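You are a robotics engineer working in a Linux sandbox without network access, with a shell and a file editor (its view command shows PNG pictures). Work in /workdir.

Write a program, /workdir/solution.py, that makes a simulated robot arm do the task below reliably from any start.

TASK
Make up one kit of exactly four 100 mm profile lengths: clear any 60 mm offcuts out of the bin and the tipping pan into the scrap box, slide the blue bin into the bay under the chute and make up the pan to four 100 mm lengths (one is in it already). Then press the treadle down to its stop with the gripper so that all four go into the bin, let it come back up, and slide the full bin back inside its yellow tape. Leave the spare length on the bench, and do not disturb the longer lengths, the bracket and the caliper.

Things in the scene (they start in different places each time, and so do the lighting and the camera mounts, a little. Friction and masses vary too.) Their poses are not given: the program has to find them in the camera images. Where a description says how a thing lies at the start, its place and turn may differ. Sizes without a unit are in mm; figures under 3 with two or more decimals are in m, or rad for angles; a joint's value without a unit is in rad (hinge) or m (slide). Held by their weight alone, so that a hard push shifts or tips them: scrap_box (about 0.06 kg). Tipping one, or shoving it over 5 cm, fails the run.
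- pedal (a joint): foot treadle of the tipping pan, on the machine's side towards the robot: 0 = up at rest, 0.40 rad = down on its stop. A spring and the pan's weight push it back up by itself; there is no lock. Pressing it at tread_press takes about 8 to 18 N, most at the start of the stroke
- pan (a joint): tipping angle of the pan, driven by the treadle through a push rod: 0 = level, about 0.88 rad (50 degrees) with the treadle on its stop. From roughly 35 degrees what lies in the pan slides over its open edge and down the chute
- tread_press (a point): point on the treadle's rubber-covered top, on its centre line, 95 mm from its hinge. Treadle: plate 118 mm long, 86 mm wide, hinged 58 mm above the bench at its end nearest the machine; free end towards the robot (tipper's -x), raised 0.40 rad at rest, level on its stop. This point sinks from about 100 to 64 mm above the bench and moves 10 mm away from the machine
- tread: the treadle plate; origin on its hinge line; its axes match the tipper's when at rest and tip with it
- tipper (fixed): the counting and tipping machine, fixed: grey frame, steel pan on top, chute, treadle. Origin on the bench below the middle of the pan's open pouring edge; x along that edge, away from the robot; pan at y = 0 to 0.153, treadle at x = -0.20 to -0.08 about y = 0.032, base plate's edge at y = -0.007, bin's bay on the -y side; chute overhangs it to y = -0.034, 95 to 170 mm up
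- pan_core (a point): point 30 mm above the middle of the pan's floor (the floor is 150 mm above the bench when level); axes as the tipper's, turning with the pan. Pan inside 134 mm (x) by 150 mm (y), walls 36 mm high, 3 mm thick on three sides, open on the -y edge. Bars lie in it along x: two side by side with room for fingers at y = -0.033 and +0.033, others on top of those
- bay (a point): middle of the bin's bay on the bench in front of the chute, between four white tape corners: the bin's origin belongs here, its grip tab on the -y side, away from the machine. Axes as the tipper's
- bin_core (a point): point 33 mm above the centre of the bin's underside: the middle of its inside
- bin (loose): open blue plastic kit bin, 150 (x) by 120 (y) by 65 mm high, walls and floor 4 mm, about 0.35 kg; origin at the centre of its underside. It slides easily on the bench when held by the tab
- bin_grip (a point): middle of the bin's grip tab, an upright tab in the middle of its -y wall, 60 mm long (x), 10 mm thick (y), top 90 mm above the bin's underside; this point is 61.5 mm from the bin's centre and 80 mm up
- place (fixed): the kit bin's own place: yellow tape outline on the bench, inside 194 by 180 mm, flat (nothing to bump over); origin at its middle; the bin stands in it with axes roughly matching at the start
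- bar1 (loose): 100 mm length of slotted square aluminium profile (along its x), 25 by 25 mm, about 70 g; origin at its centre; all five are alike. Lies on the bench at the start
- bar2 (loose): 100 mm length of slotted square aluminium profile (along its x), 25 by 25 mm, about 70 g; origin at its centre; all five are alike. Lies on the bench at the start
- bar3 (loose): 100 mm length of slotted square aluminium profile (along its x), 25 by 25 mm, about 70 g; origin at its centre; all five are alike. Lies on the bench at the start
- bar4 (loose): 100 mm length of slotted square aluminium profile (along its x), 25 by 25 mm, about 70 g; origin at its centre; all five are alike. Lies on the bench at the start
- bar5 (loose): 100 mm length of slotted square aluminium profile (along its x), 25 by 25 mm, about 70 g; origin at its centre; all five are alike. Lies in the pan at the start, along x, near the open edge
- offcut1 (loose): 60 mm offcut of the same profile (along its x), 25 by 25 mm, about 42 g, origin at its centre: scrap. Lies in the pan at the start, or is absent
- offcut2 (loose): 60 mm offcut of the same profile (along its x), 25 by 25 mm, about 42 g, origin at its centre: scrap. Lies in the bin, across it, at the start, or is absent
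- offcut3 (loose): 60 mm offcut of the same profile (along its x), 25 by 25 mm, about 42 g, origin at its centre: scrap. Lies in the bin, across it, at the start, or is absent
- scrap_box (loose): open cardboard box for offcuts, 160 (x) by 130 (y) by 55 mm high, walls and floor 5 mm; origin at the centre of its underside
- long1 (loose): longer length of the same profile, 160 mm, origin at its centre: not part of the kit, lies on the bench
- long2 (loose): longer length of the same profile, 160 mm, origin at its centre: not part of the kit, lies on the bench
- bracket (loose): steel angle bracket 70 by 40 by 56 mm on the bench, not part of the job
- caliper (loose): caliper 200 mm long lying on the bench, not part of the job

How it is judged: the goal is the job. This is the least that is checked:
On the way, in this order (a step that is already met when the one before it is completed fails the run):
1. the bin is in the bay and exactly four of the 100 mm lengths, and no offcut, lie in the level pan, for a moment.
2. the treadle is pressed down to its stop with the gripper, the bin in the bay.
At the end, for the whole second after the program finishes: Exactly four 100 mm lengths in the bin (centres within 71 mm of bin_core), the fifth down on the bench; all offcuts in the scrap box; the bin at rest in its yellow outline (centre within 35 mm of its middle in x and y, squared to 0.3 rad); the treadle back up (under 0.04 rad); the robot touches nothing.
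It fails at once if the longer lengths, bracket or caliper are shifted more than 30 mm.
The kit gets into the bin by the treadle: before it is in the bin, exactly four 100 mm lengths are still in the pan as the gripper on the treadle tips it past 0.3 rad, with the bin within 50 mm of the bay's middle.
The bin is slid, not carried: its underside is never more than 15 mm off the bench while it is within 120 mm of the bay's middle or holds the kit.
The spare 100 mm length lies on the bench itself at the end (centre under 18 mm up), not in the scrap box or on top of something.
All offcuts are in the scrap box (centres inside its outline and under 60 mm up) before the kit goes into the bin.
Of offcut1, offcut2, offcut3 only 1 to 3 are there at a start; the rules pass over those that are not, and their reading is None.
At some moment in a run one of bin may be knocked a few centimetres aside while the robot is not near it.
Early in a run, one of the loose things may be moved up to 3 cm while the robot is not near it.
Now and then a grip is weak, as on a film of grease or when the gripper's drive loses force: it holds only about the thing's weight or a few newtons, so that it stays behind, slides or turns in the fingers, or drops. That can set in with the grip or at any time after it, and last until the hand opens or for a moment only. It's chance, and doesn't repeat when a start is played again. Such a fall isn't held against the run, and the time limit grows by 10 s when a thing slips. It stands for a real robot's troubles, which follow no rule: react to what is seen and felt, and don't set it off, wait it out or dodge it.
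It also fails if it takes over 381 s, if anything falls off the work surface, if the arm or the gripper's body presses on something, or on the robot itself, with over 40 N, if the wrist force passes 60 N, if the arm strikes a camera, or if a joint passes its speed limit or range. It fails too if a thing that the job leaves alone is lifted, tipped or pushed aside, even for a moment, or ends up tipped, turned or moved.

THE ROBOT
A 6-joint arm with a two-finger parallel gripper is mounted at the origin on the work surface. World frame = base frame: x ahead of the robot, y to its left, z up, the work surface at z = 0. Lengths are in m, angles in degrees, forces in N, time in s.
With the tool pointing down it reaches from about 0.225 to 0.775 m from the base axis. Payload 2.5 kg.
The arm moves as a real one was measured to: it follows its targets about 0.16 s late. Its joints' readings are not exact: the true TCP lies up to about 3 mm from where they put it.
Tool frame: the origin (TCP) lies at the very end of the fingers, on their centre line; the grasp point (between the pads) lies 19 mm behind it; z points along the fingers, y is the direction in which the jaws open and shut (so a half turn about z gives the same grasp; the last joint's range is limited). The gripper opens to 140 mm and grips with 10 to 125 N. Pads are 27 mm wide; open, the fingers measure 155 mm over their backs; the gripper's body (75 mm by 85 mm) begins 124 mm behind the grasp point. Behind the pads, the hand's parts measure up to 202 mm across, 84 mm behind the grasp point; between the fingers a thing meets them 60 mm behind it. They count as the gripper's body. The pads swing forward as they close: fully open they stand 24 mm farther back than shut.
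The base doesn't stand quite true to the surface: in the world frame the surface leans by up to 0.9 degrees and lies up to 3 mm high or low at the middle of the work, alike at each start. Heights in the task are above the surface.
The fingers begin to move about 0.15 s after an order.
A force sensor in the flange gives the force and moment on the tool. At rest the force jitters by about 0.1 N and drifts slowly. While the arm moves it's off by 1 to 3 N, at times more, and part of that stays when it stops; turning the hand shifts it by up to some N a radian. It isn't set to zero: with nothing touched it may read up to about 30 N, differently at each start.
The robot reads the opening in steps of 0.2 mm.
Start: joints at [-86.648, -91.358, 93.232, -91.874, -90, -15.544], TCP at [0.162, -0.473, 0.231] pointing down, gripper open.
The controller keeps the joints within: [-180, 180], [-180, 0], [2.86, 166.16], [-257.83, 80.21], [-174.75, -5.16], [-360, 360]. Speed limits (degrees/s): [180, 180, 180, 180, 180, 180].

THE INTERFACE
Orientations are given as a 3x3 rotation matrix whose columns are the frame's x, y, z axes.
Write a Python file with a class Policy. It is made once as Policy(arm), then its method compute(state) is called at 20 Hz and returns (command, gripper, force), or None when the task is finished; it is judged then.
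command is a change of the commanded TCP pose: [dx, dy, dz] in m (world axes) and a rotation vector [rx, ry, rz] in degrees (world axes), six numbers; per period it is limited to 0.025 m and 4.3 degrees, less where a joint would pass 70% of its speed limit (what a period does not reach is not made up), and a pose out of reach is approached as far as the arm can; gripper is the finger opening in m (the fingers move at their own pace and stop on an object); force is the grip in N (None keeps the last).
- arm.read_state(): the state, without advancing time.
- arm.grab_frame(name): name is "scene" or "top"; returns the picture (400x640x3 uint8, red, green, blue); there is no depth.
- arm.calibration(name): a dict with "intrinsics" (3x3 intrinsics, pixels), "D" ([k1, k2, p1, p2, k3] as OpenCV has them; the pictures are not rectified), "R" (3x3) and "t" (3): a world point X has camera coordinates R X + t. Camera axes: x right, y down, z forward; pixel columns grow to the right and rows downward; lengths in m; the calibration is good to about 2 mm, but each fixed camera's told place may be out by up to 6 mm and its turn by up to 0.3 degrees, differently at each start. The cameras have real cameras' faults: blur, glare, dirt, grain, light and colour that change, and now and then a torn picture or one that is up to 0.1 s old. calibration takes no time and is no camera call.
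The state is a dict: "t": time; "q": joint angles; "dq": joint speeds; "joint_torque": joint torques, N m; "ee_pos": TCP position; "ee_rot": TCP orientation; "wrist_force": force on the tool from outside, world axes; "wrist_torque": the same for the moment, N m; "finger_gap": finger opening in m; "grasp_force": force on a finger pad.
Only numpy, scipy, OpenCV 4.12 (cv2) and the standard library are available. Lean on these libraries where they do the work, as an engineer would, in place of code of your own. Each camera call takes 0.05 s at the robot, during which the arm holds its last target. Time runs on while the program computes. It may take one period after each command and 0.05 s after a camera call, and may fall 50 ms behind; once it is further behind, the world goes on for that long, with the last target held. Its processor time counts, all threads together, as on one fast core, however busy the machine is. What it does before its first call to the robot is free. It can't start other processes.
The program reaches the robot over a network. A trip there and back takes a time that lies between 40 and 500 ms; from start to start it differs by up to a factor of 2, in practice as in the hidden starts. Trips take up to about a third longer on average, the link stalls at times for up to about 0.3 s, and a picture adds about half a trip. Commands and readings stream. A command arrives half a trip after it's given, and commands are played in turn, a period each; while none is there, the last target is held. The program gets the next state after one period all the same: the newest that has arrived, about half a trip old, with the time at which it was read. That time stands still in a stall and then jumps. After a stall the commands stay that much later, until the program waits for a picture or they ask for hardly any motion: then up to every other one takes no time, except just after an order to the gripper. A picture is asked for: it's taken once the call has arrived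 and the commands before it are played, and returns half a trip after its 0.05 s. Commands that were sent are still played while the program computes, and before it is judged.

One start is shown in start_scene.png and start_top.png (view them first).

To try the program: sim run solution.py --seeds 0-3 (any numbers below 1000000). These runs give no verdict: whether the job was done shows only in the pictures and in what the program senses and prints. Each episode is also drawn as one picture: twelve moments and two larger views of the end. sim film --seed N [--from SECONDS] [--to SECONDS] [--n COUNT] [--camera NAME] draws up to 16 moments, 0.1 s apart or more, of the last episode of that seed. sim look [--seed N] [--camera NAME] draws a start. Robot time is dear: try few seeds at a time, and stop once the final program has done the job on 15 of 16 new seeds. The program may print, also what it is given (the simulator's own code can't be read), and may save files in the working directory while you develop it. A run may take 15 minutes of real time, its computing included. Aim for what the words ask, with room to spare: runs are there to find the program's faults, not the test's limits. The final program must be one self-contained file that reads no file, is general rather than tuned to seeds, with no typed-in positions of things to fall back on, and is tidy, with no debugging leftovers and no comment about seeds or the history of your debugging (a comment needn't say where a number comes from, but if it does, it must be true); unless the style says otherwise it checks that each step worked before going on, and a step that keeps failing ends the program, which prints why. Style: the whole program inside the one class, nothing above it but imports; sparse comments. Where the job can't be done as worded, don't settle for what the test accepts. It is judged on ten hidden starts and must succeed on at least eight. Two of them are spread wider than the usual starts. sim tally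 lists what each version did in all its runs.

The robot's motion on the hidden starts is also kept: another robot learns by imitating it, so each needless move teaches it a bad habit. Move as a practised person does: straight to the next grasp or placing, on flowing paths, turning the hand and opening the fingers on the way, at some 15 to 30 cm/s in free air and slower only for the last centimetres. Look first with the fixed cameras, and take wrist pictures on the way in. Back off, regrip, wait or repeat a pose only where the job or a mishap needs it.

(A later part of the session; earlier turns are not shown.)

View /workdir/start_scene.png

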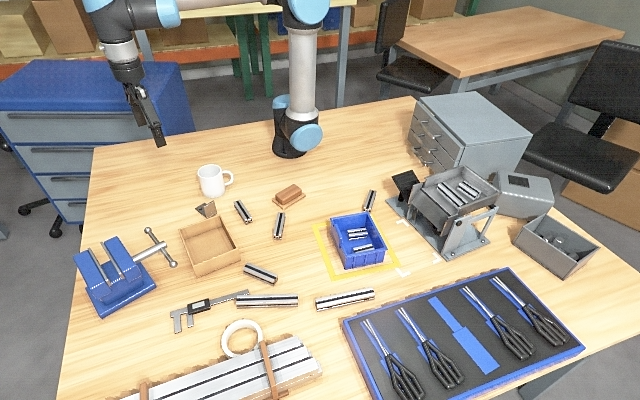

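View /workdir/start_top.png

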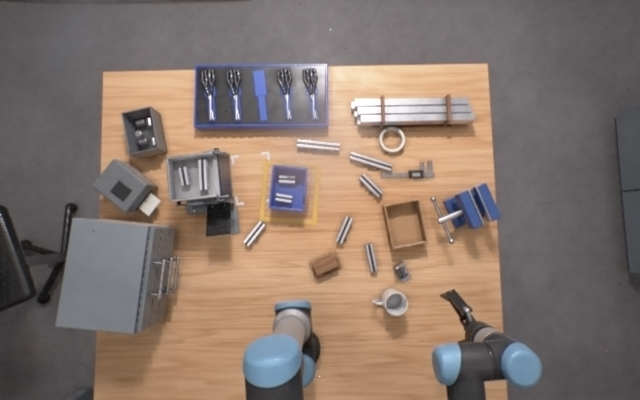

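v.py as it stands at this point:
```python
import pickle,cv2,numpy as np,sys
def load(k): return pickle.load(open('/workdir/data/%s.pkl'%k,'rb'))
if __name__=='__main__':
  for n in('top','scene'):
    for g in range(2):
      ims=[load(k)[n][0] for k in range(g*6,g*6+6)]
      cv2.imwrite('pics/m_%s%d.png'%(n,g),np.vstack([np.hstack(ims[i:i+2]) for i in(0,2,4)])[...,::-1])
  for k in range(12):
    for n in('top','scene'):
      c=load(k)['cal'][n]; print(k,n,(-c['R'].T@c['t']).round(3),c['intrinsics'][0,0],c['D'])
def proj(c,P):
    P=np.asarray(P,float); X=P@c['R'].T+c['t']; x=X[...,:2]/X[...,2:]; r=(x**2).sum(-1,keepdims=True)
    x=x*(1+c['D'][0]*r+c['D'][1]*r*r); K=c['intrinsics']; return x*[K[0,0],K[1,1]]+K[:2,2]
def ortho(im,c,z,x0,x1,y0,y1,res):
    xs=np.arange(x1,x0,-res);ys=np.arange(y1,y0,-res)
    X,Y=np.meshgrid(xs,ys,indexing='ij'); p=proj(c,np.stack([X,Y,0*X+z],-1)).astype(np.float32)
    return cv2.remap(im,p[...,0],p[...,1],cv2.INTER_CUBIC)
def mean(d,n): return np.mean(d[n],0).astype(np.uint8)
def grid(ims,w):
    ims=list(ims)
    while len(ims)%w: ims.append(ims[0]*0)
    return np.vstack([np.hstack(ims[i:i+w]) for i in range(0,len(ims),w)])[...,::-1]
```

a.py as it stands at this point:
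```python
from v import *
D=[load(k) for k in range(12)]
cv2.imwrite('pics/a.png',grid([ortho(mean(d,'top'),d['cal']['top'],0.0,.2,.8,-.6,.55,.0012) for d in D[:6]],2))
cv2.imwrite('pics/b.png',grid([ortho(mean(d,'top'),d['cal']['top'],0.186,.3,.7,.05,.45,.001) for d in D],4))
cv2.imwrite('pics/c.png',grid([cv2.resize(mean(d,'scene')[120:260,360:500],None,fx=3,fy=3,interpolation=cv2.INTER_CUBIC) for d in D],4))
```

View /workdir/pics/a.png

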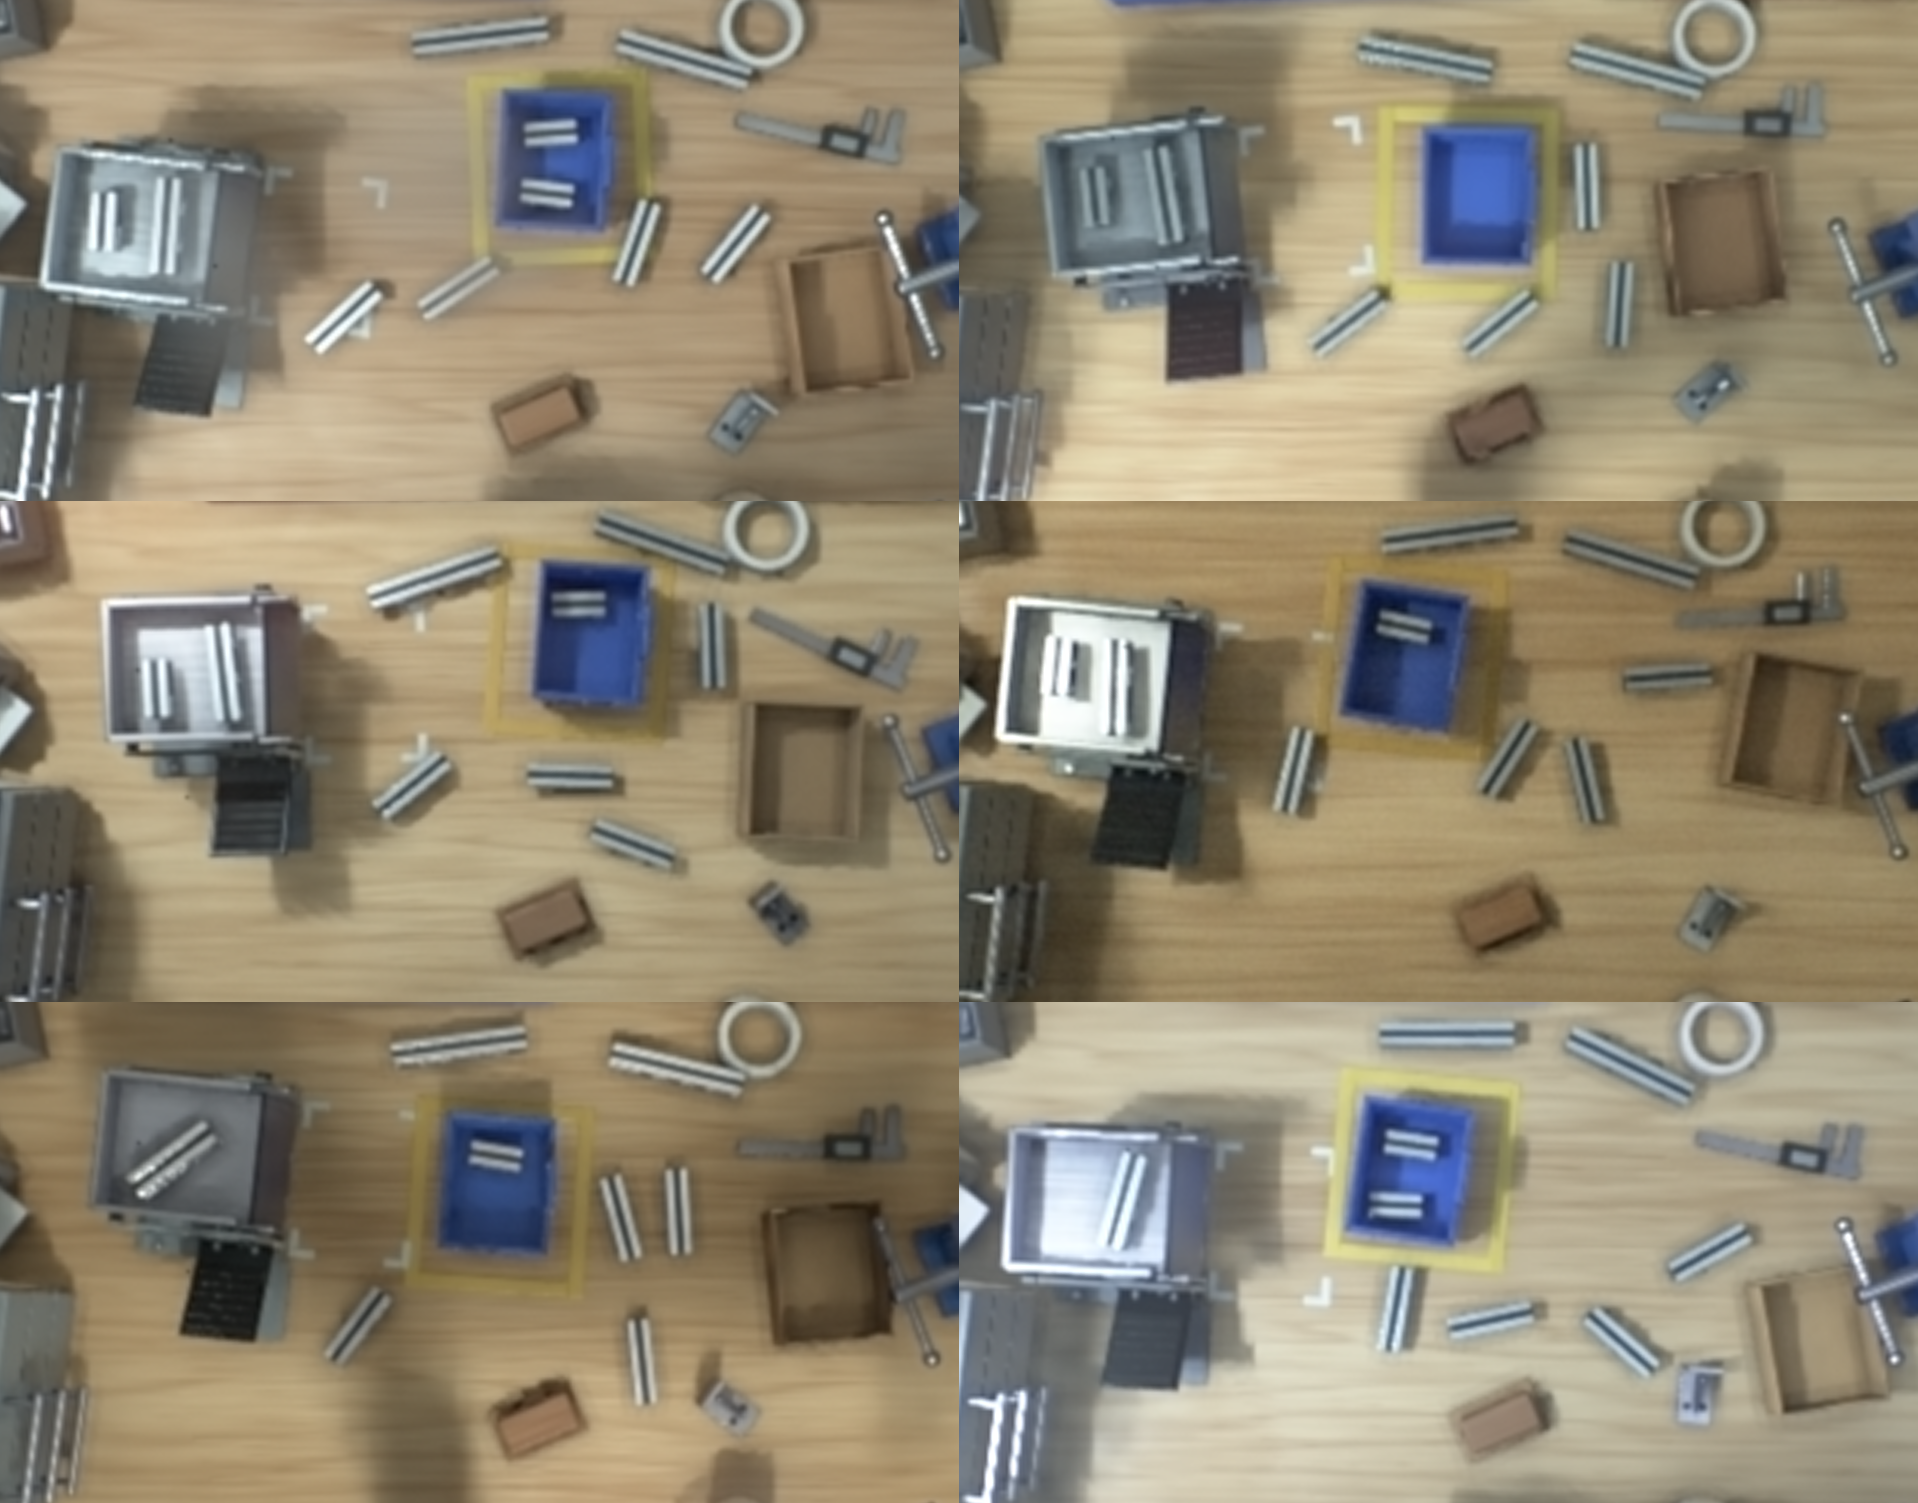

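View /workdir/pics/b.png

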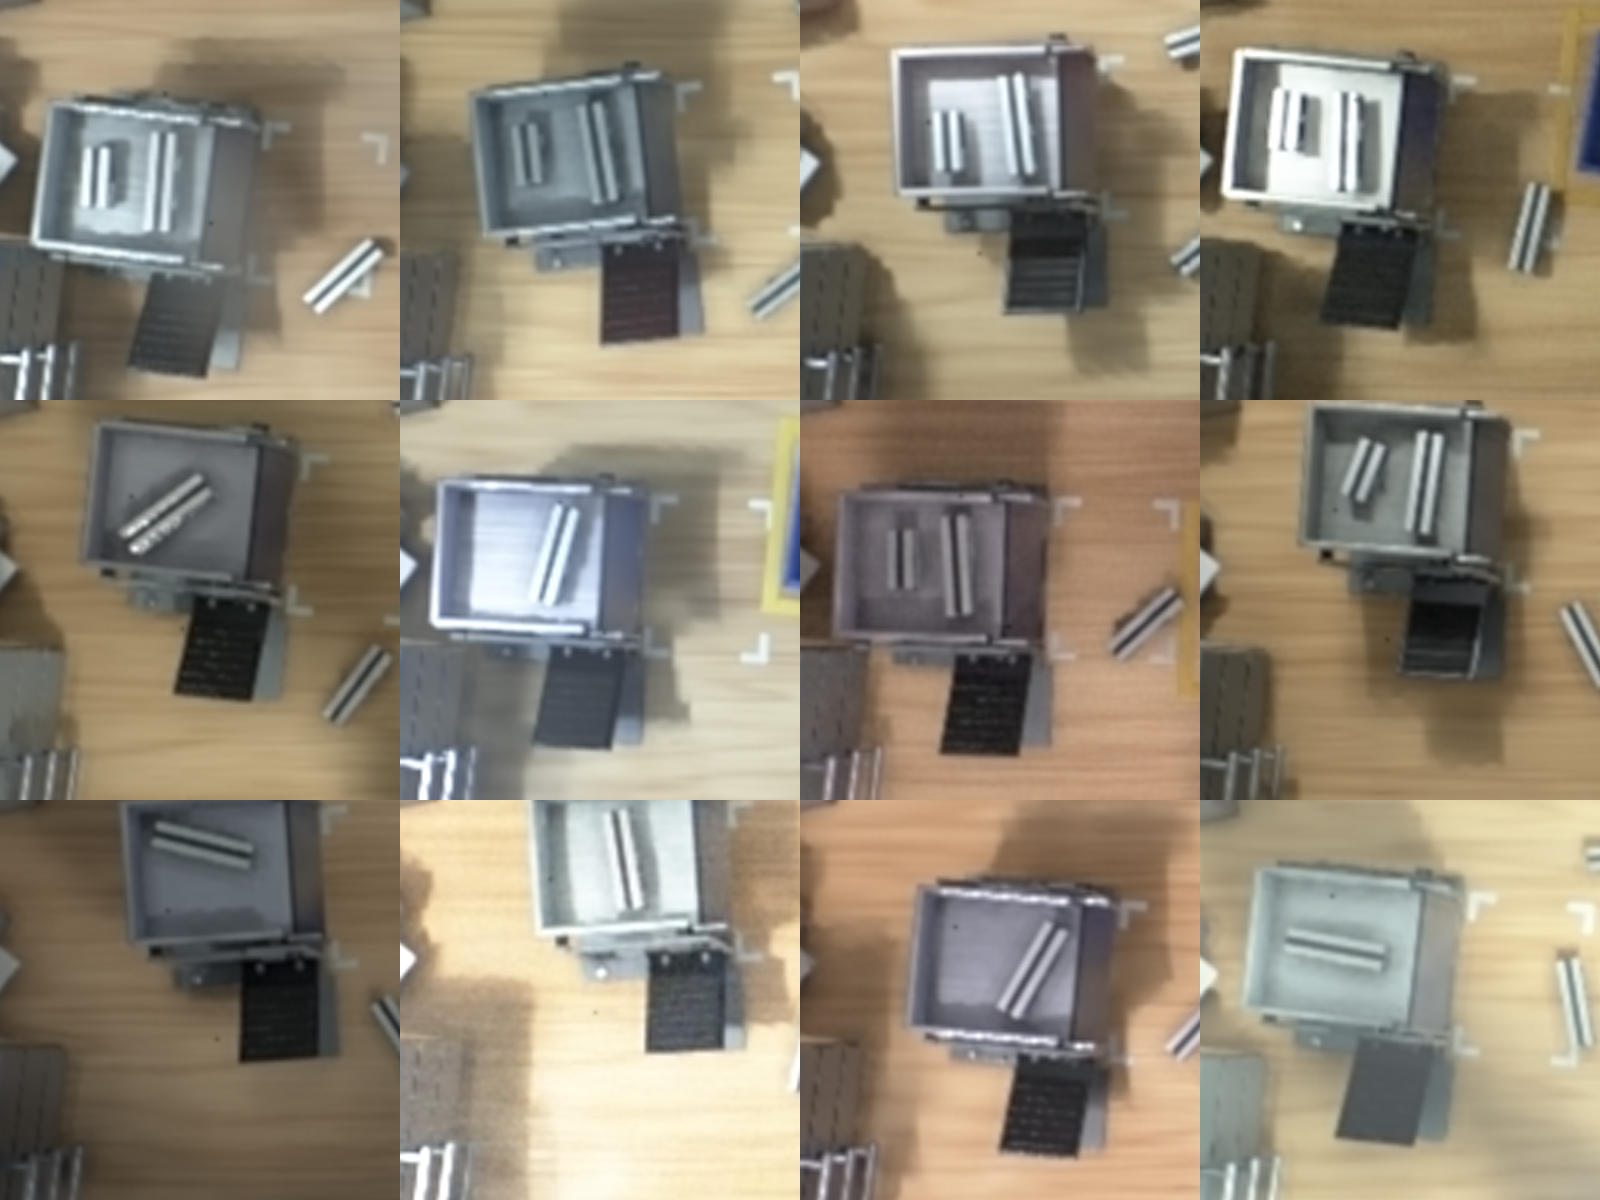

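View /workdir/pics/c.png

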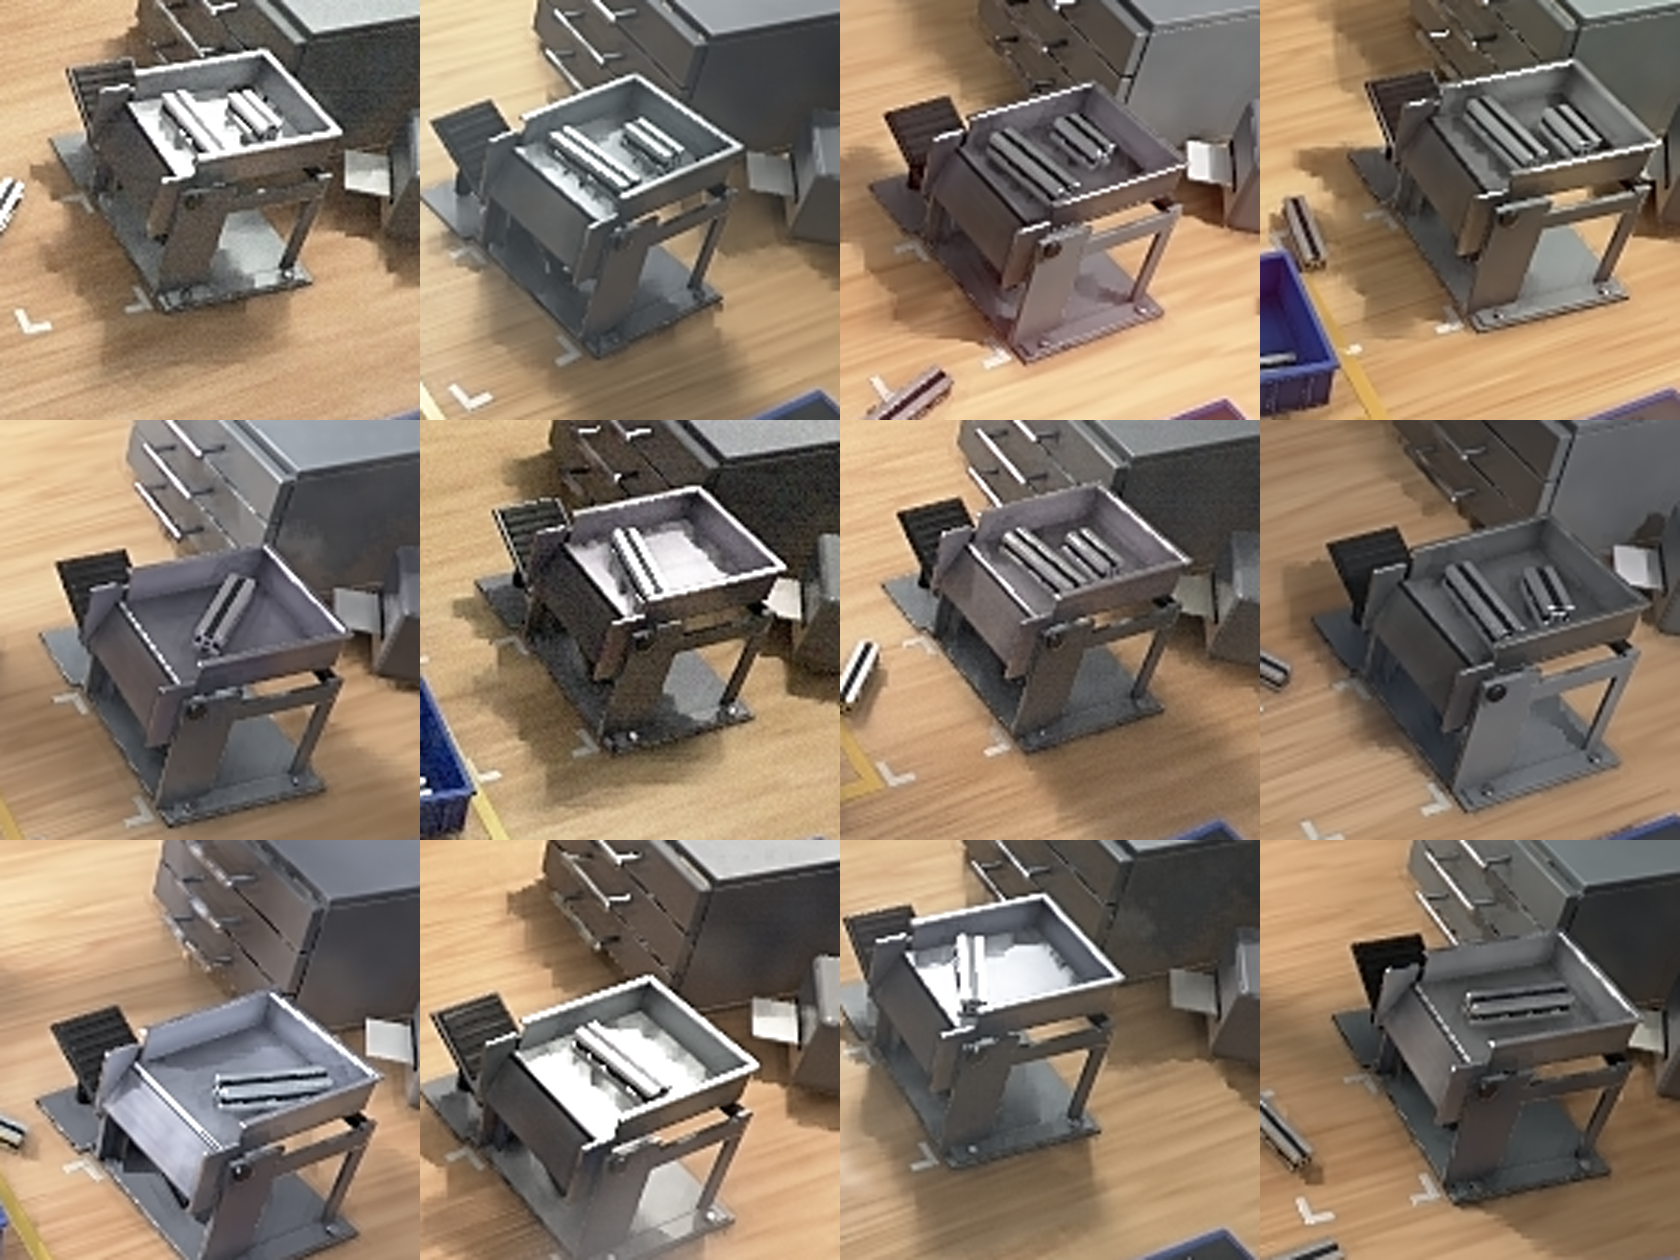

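```bash
cd /workdir; mkdir -p log; cat > exp1.py <<'E'
import numpy as np, pickle, time
from scipy.spatial.transform import Rotation as Ro
class Policy:
    def __init__(s, arm):
        s.arm=arm; s.st=arm.read_state(); s.p=s.st['ee_pos'].copy(); R=s.st['ee_rot']; s.yaw=np.degrees(np.arctan2(R[1,0],R[0,0]))
        s.g=0.14; s.log=[]; s.pics=[]; s.gen=s.run()
    def compute(s,st):
        s.st=st; s.log.append((s.p.copy(),s.yaw,s.g,st))
        try: d=next(s.gen)
        except StopIteration:
            pickle.dump((s.log,s.pics,{n:s.arm.calibration(n) for n in('scene','top')}),open('/workdir/log/exp1_%d.pkl'%int(time.time()),'wb')); return None
        s.p+=d[:3]; s.yaw+=d[3]
        return [d[0],d[1],d[2],0,0,d[3]],s.g,30
    def move(s,p,yaw=None,v=.2):
        d=np.r_[np.array(p)-s.p,0 if yaw is None else yaw-s.yaw]
        n=int(max(np.linalg.norm(d[:3])/v,abs(d[3])/45,.4)*20)+1
        u=np.linspace(0,1,n+1);u=u*u*(3-2*u)
        for k in np.diff(u): yield d*k
    def wait(s,n):
        for i in range(n): yield np.zeros(4)
    def touch(s,x,y):
        yield from s.move([x,y,.13]); yield from s.move([x,y,.012]); yield from s.wait(12)
        f0=s.st['wrist_force'][2]
        while s.st['wrist_force'][2]-f0<4 and s.p[2]>-.015: yield np.array([0,0,-.0002,0])
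        yield from s.wait(12)
        print(x,y,'cmd',s.p.round(4),'ee',s.st['ee_pos'].round(4),'F',(s.st['wrist_force'][2]-f0).round(1))
        yield from s.move([x,y,.13])
    def run(s):
        yield from s.move([.6,-.2,.4],-102+90-90+0)
        for yaw in(-192+180,):
            yield from s.move([.68,-.2,.45],-12-180+180)
            for g in(.14,.09,.055,.025,0):
                s.g=g; yield from s.wait(25); s.pics.append((s.st,s.arm.grab_frame('scene'),s.arm.grab_frame('top')))
        yield from s.move([.5,0,.2],-60)
        for x,y in((.52,.13),(.64,.14),(.28,.15),(.25,-.14),(.53,-.37),(.34,-.2)):
            yield from s.touch(x,y)
E
sim run exp1.py --seeds 0; ls pics log
```

```text
seed 0: stopped at 18.44 s: the force at the wrist passed 60 N (18.44 s)
  peaks (forces smoothed over 0.04 s; joint_speed as a share of its limit): {'wrist_N': 86.55, 'joint_speed': 0.48}
seed 0 drawn, picture: /workdir/pics/film_13_0.png
1 run
log:

pics:
a.png
b.png
c.png
film_13_0.png
look_1.png
m_scene0.png
m_scene1.png
m_top0.png
m_top1.png
```

View /workdir/pics/film_13_0.png

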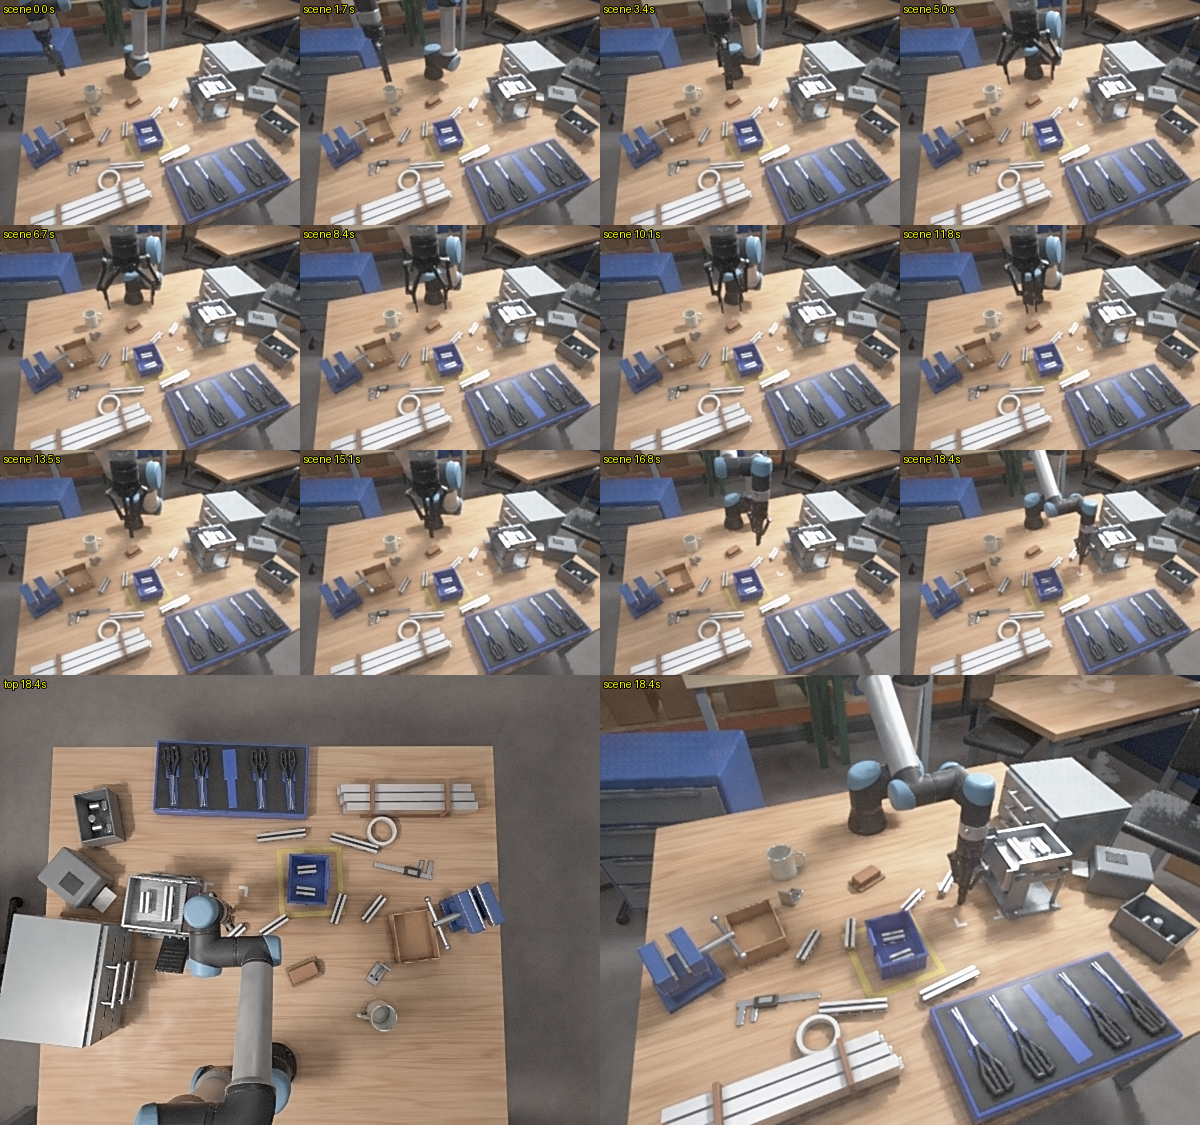

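```bash
cd /workdir; python3 - <<'E'
s=open('exp1.py').read()
a=s.index('    def run(s)')
s=s[:a]+'''    def dump(s): pickle.dump((s.log,s.pics,{n:s.arm.calibration(n) for n in('scene','top')}),open('/workdir/log/exp1.pkl','wb'))
    def run(s):
        yield from s.move([.58,-.2,.25],-12)
        yield from s.move([.70,-.2,.25],-12)
        for g in(.14,.09,.055,.025,0):
            s.g=g; yield from s.wait(25); s.pics.append((s.st,s.arm.grab_frame('scene'),s.arm.grab_frame('top')))
        print('drift',s.p-s.st['ee_pos']); s.p=s.st['ee_pos'].copy(); s.dump()
        yield from s.move([.5,0,.2],-80)
        for x,y in((.52,.10),(.64,.14),(.26,.12),(.25,-.14),(.56,-.37),(.40,-.17)):
            yield from s.touch(x,y); s.dump()
'''
open('exp1.py','w').write(s)
E
sim run exp1.py --seeds 0; ls pics log
```

```text
seed 0: stopped at 35.44 s: the force at the wrist passed 60 N (35.44 s, 0.05 s of it while the program computed)
  peaks (forces smoothed over 0.04 s; joint_speed as a share of its limit): {'wrist_N': 60.92, 'joint_speed': 0.41}
  printed:
    drift [ 1.02377458e-06 -9.45077481e-07  8.28218260e-06]
    0.52 0.1 cmd [ 0.52    0.1    -0.0024] ee [ 0.5203  0.1    -0.0008] F 39.1
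    0.64 0.14 cmd [ 0.64    0.14   -0.0038] ee [ 0.6403  0.14   -0.0017] F 31.1
seed 0 drawn, picture: /workdir/pics/film_14_0.png
1 run
log:
exp1.pkl

pics:
a.png
b.png
c.png
film_13_0.png
film_14_0.png
look_1.png
m_scene0.png
m_scene1.png
m_top0.png
m_top1.png
```

```bash
cd /workdir; cat > a.py <<'E'
from v import *
log,pics,cal=pickle.load(open('log/exp1.pkl','rb'))
for i,(p,y,g,st) in enumerate(log):
    if p[2]<0.001 and p[0]<.6 or 85<i<125: print(i,round(st['t'],3),p[2].round(4),st['ee_pos'][2].round(4),st['wrist_force'].round(1),g,st['finger_gap'],st['grasp_force'])
ims=[]
for st,a,b in pics:
    R=st['ee_rot'];p=st['ee_pos']
    Z,Y=np.meshgrid(np.arange(-.2,.03,.0005),np.arange(-.12,.12,.0005),indexing='ij')
    q=proj(cal['scene'],p+Y[...,None]*R[:,1]+Z[...,None]*R[:,2]).astype(np.float32)
    im=cv2.remap(a,q[...,0],q[...,1],cv2.INTER_CUBIC); im=(255*(im/255.)**.6).astype(np.uint8)
    im[::40,::4]=(255,0,0); im[::4,::40]=(255,0,0); ims.append(im)
cv2.imwrite('pics/a.png',grid(ims,3))
print(log[0][3]['q'],log[-1][3])
E
python3 a.py
```

View /workdir/pics/a.png

```text
86 4.192 0.25 0.25 [  0.1  10.2 -20.7] 0.14 0.140021 0.0
87 4.233 0.25 0.25 [  0.4  10.2 -20.8] 0.14 0.140021 0.0
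88 4.292 0.25 0.25 [  0.1  10.3 -20.8] 0.14 0.140021 0.0
89 5.133 0.25 0.25 [  0.1  10.2 -20.7] 0.09 0.140021 0.0
90 5.183 0.25 0.25 [  0.4  10.4 -20.8] 0.09 0.140021 0.0
91 5.233 0.25 0.25 [  0.3  10.2 -20.6] 0.09 0.140021 0.0
92 5.275 0.25 0.25 [  0.2  10.2 -20.7] 0.09 0.140021 0.0
93 5.333 0.25 0.25 [  0.2  10.2 -20.6] 0.09 0.140021 0.0
94 5.383 0.25 0.25 [  0.4  10.3 -20.6] 0.09 0.140021 0.0
95 5.433 0.25 0.25 [  0.2  10.4 -20.8] 0.09 0.140021 0.0
96 5.483 0.25 0.25 [  0.5  10.2 -20.8] 0.09 0.13905700000000001 0.0
97 5.525 0.25 0.25 [  0.4  10.  -21.1] 0.09 0.13014 0.0
98 5.575 0.25 0.25 [  0.4  10.3 -21.3] 0.09 0.117608 0.0
99 5.625 0.25 0.25 [  0.3  10.4 -21. ] 0.09 0.105076 0.0
100 5.683 0.25 0.25 [  0.3  10.2 -20.8] 0.09 0.09158 0.0
101 5.733 0.25 0.25 [  0.3  10.2 -20.5] 0.09 0.090134 0.0
102 5.775 0.25 0.25 [  0.3  10.2 -20.6] 0.09 0.089893 0.0
103 5.817 0.25 0.25 [  0.4  10.4 -20.7] 0.09 0.089893 0.0
104 5.858 0.25 0.25 [  0.3  10.4 -20.8] 0.09 0.089893 0.0
105 5.933 0.25 0.25 [  0.3  10.5 -20.9] 0.09 0.089893 0.0
106 5.975 0.25 0.25 [  0.2  10.3 -20.7] 0.09 0.089893 0.0
107 6.025 0.25 0.25 [  0.3  10.3 -20.7] 0.09 0.089893 0.0
108 6.083 0.25 0.25 [  0.3  10.3 -20.9] 0.09 0.089893 0.0
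109 6.133 0.25 0.25 [  0.2  10.2 -20.8] 0.09 0.089893 0.0
110 6.183 0.25 0.25 [  0.2  10.2 -20.8] 0.09 0.089893 0.0
111 6.233 0.25 0.25 [  0.2  10.3 -20.7] 0.09 0.089893 0.0
112 6.283 0.25 0.25 [  0.   10.3 -21. ] 0.09 0.089893 0.0
113 6.317 0.25 0.25 [  0.4  10.2 -20.9] 0.09 0.089893 0.0
114 7.217 0.25 0.25 [  0.1  10.3 -20.8] 0.055 0.089893 0.0
115 7.275 0.25 0.25 [  0.3  10.4 -21. ] 0.055 0.089893 0.0
116 7.325 0.25 0.25 [  0.4  10.4 -20.7] 0.055 0.089893 0.0
117 7.375 0.25 0.25 [  0.6  10.3 -20.9] 0.055 0.089893 0.0
118 7.425 0.25 0.25 [  0.2  10.3 -21.1] 0.055 0.089893 0.0
119 7.483 0.25 0.25 [  0.4  10.4 -20.9] 0.055 0.089893 0.0
120 7.533 0.25 0.25 [  0.3  10.3 -20.9] 0.055 0.089893 0.0
121 7.583 0.25 0.25 [  0.5  10.3 -21. ] 0.055 0.086037 0.0
122 7.633 0.25 0.25 [  0.4  10.3 -20.9] 0.055 0.073987 0.0
123 7.667 0.25 0.25 [  0.4  10.4 -21.3] 0.055 0.065552 0.0
124 7.733 0.25 0.25 [  0.4  10.4 -20.8] 0.055 0.055189 0.0
311 19.592 0.001 0.0028 [  7.4  12.5 -20. ] 0 0.0 0.0
312 19.608 0.0008 0.0028 [  7.6  12.6 -20.1] 0 0.0 0.0
313 19.692 0.0006 0.0024 [  7.4  12.2 -19.6] 0 0.0 0.0
314 19.733 0.0004 0.0023 [  7.3  12.3 -19.4] 0 0.0 0.0
315 19.775 0.0002 0.0021 [  7.1  12.2 -19.6] 0 0.0 0.0
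316 19.825 -0.0 0.0019 [  7.   12.  -19.9] 0 0.0 0.0
317 19.892 -0.0002 0.0016 [  7.   12.1 -19.7] 0 0.0 0.0
318 19.933 -0.0004 0.0015 [  7.1  12.3 -19.9] 0 0.0 0.0
319 19.967 -0.0006 0.0013 [  7.2  11.9 -19.4] 0 0.0 0.0
320 20.0 -0.0008 0.0012 [  7.2  12.3 -19.6] 0 0.0 0.0
321 20.092 -0.001 0.0008 [  7.3  12.5 -19.7] 0 0.0 0.0
322 20.142 -0.0012 0.0006 [  7.1  12.2 -19.7] 0 0.0 0.0
323 20.192 -0.0014 0.0004 [  7.3  12.3 -19.6] 0 0.0 0.0
324 20.225 -0.0016 0.0003 [  6.9  12.2 -19.9] 0 0.0 0.0
325 20.275 -0.0018 0.0001 [  7.1  11.8 -20.1] 0 0.0 0.0
326 20.317 -0.002 -0.0001 [  7.3  12.  -19.8] 0 0.0 0.0
327 20.375 -0.0022 -0.0003 [  7.1  11.6 -20. ] 0 0.0 0.0
328 20.425 -0.0024 -0.0005 [  5.6  11.8 -15.3] 0 0.0 2.403947718194104
329 20.492 -0.0024 -0.0005 [  3.  12. -10.] 0 0.0 5.082747647393262
330 20.55 -0.0024 -0.0006 [ 1.  12.  -5.4] 0 0.0 7.37078966878471
331 20.592 -0.0024 -0.0006 [-0.2 12.  -1.9] 0 0.0 9.038318139519106
332 20.633 -0.0024 -0.0006 [-2.  11.9  1.3] 0 0.0 10.705678053345764
333 20.692 -0.0024 -0.0007 [-4.1 12.   6.3] 0 0.0 13.043665643781424
334 20.742 -0.0024 -0.0007 [-6.4 12.1 10. ] 0 0.0 15.047320154844783
335 20.792 -0.0024 -0.0007 [-8.1 12.  14. ] 0 0.0 17.006300644716248
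336 20.842 -0.0024 -0.0007 [-9.4 11.9 16.6] 0 0.0 18.202423016773537
337 20.892 -0.0024 -0.0008 [-10.2  11.9  17.7] 0 0.0 18.785304459161125
338 20.933 -0.0024 -0.0008 [-10.4  12.   18. ] 0 0.0 19.045264624874108
339 20.992 -0.0024 -0.0008 [-10.7  12.1  18.6] 0 0.0 19.23079300147947
340 21.042 -0.0024 -0.0008 [-10.9  12.   18.8] 0 0.0 19.309541232777008
341 21.092 -0.0005 -0.0008 [-10.7  12.   18.9] 0 0.0 19.350450777249648
[-86.64840736 -91.35812043  93.23169242 -91.87378245 -90.00021046
 -15.54480335] {'t': 28.8417, 'q': array([   0.53766359,  -63.22360086,   90.05315176, -116.85863843,
        -90.00021046,   80.53678115]), 'dq': array([-0.0425401 , -1.30990709, -1.52312442,  4.15838129, -0.01725476,
       -0.36768436]), 'joint_torque': array([ 1.05164327e-01, -4.40261726e+01, -2.36128793e+01, -2.25290310e+00,
       -1.26343715e-02, -1.27178321e-02]), 'ee_pos': array([0.64015801, 0.14001206, 0.02168825]), 'ee_rot': array([[ 1.73663322e-01, -9.84804952e-01,  5.07685300e-04],
       [-9.84805079e-01, -1.73663344e-01,  1.09089186e-06],
       [ 8.70920112e-05, -5.00160509e-04, -9.99999871e-01]]), 'wrist_force': array([  6.71773839,  12.1989416 , -21.64523729]), 'wrist_torque': array([ 0.4481427 , -0.04827396,  0.11405271]), 'grasp_force': 0.0, 'finger_gap': 0.0}
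```

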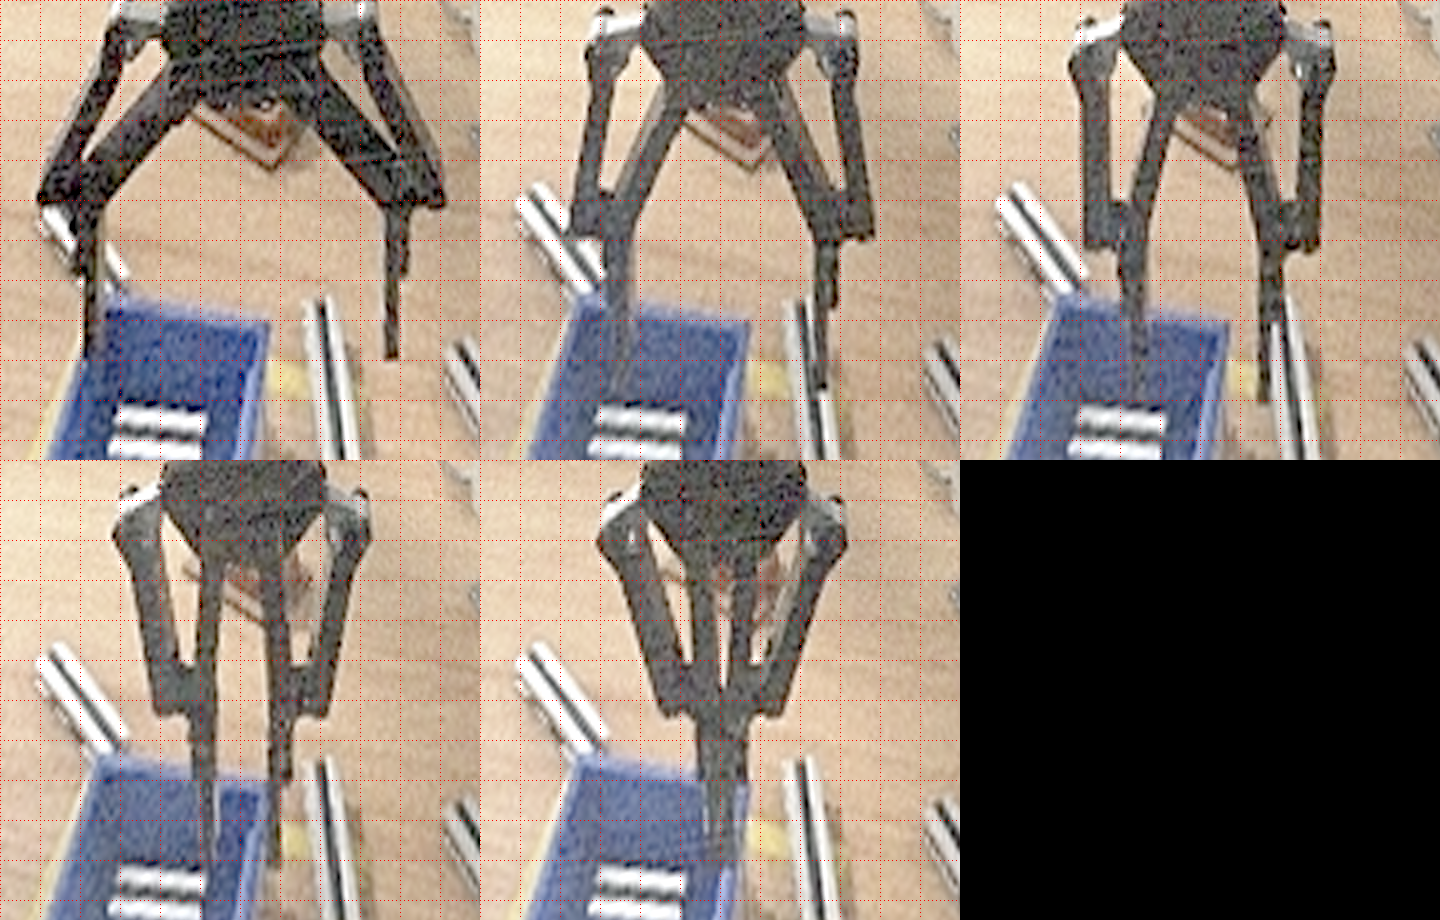

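```bash
cd /workdir; cat > a.py <<'E'
from v import *
log,pics,cal=pickle.load(open('log/exp1.pkl','rb'))
D=[load(k) for k in range(12)]
cv2.imwrite('pics/a.png',grid([ortho(mean(d,n),d['cal'][n],0.0,-.3,1.1,-.9,.9,.002) for d in D[:2] for n in('top','scene')],2))
def edge(im,c,a,b):
    a=np.array(a);b=np.array(b);u=(b-a)/np.linalg.norm(b-a);n=np.array([-u[1],u[0],0])
    o=np.arange(-.03,.03,.0005); P=a+np.linspace(0,1,60)[:,None,None]*(b-a)+o[None,:,None]*n
    p=proj(c,P).astype(np.float32); f=im.astype(np.float32); g=cv2.remap(f[...,0],p[...,0],p[...,1],cv2.INTER_CUBIC).mean(0)
    dg=np.abs(np.gradient(g)); i=dg.argmax(); w=dg[max(i-10,0):i+11]**2; return (o[max(i-10,0):i+11]*w).sum()/w.sum()*1000
import sys
for d in D:
    im=mean(d,'top');c=d['cal']['top']
    print(np.round([edge(im,c,[1,-.65,0],[1,-.3,0]),edge(im,c,[1,.4,0],[1,.65,0]),edge(im,c,[.55,-.75,0],[.95,-.75,0]),edge(im,c,[.7,.75,0],[.95,.75,0])],1))
E
python3 a.py
```

View /workdir/pics/a.png

```text
[ 6.6 -1.8  0.7 -1.2]
[-25.  -11.8  10.3   4.9]
[18.  21.3 -6.8 -7.5]
[-28.3 -19.2  -4.   -0. ]
[15.4 28.1  6.3 -4.2]
[24.6 -6.6  0.9 -6.2]
[26.1 21.7 -1.8 -5.3]
[12.6 13.1 -0.6 -5. ]
[ 22.8 -23.8  -8.2  -8.1]
[-26.5 -27.    1.3  -0.9]
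[27.5  7.   5.  -0.9]
[ 26.3 -28.1  -1.3  -4.6]
```

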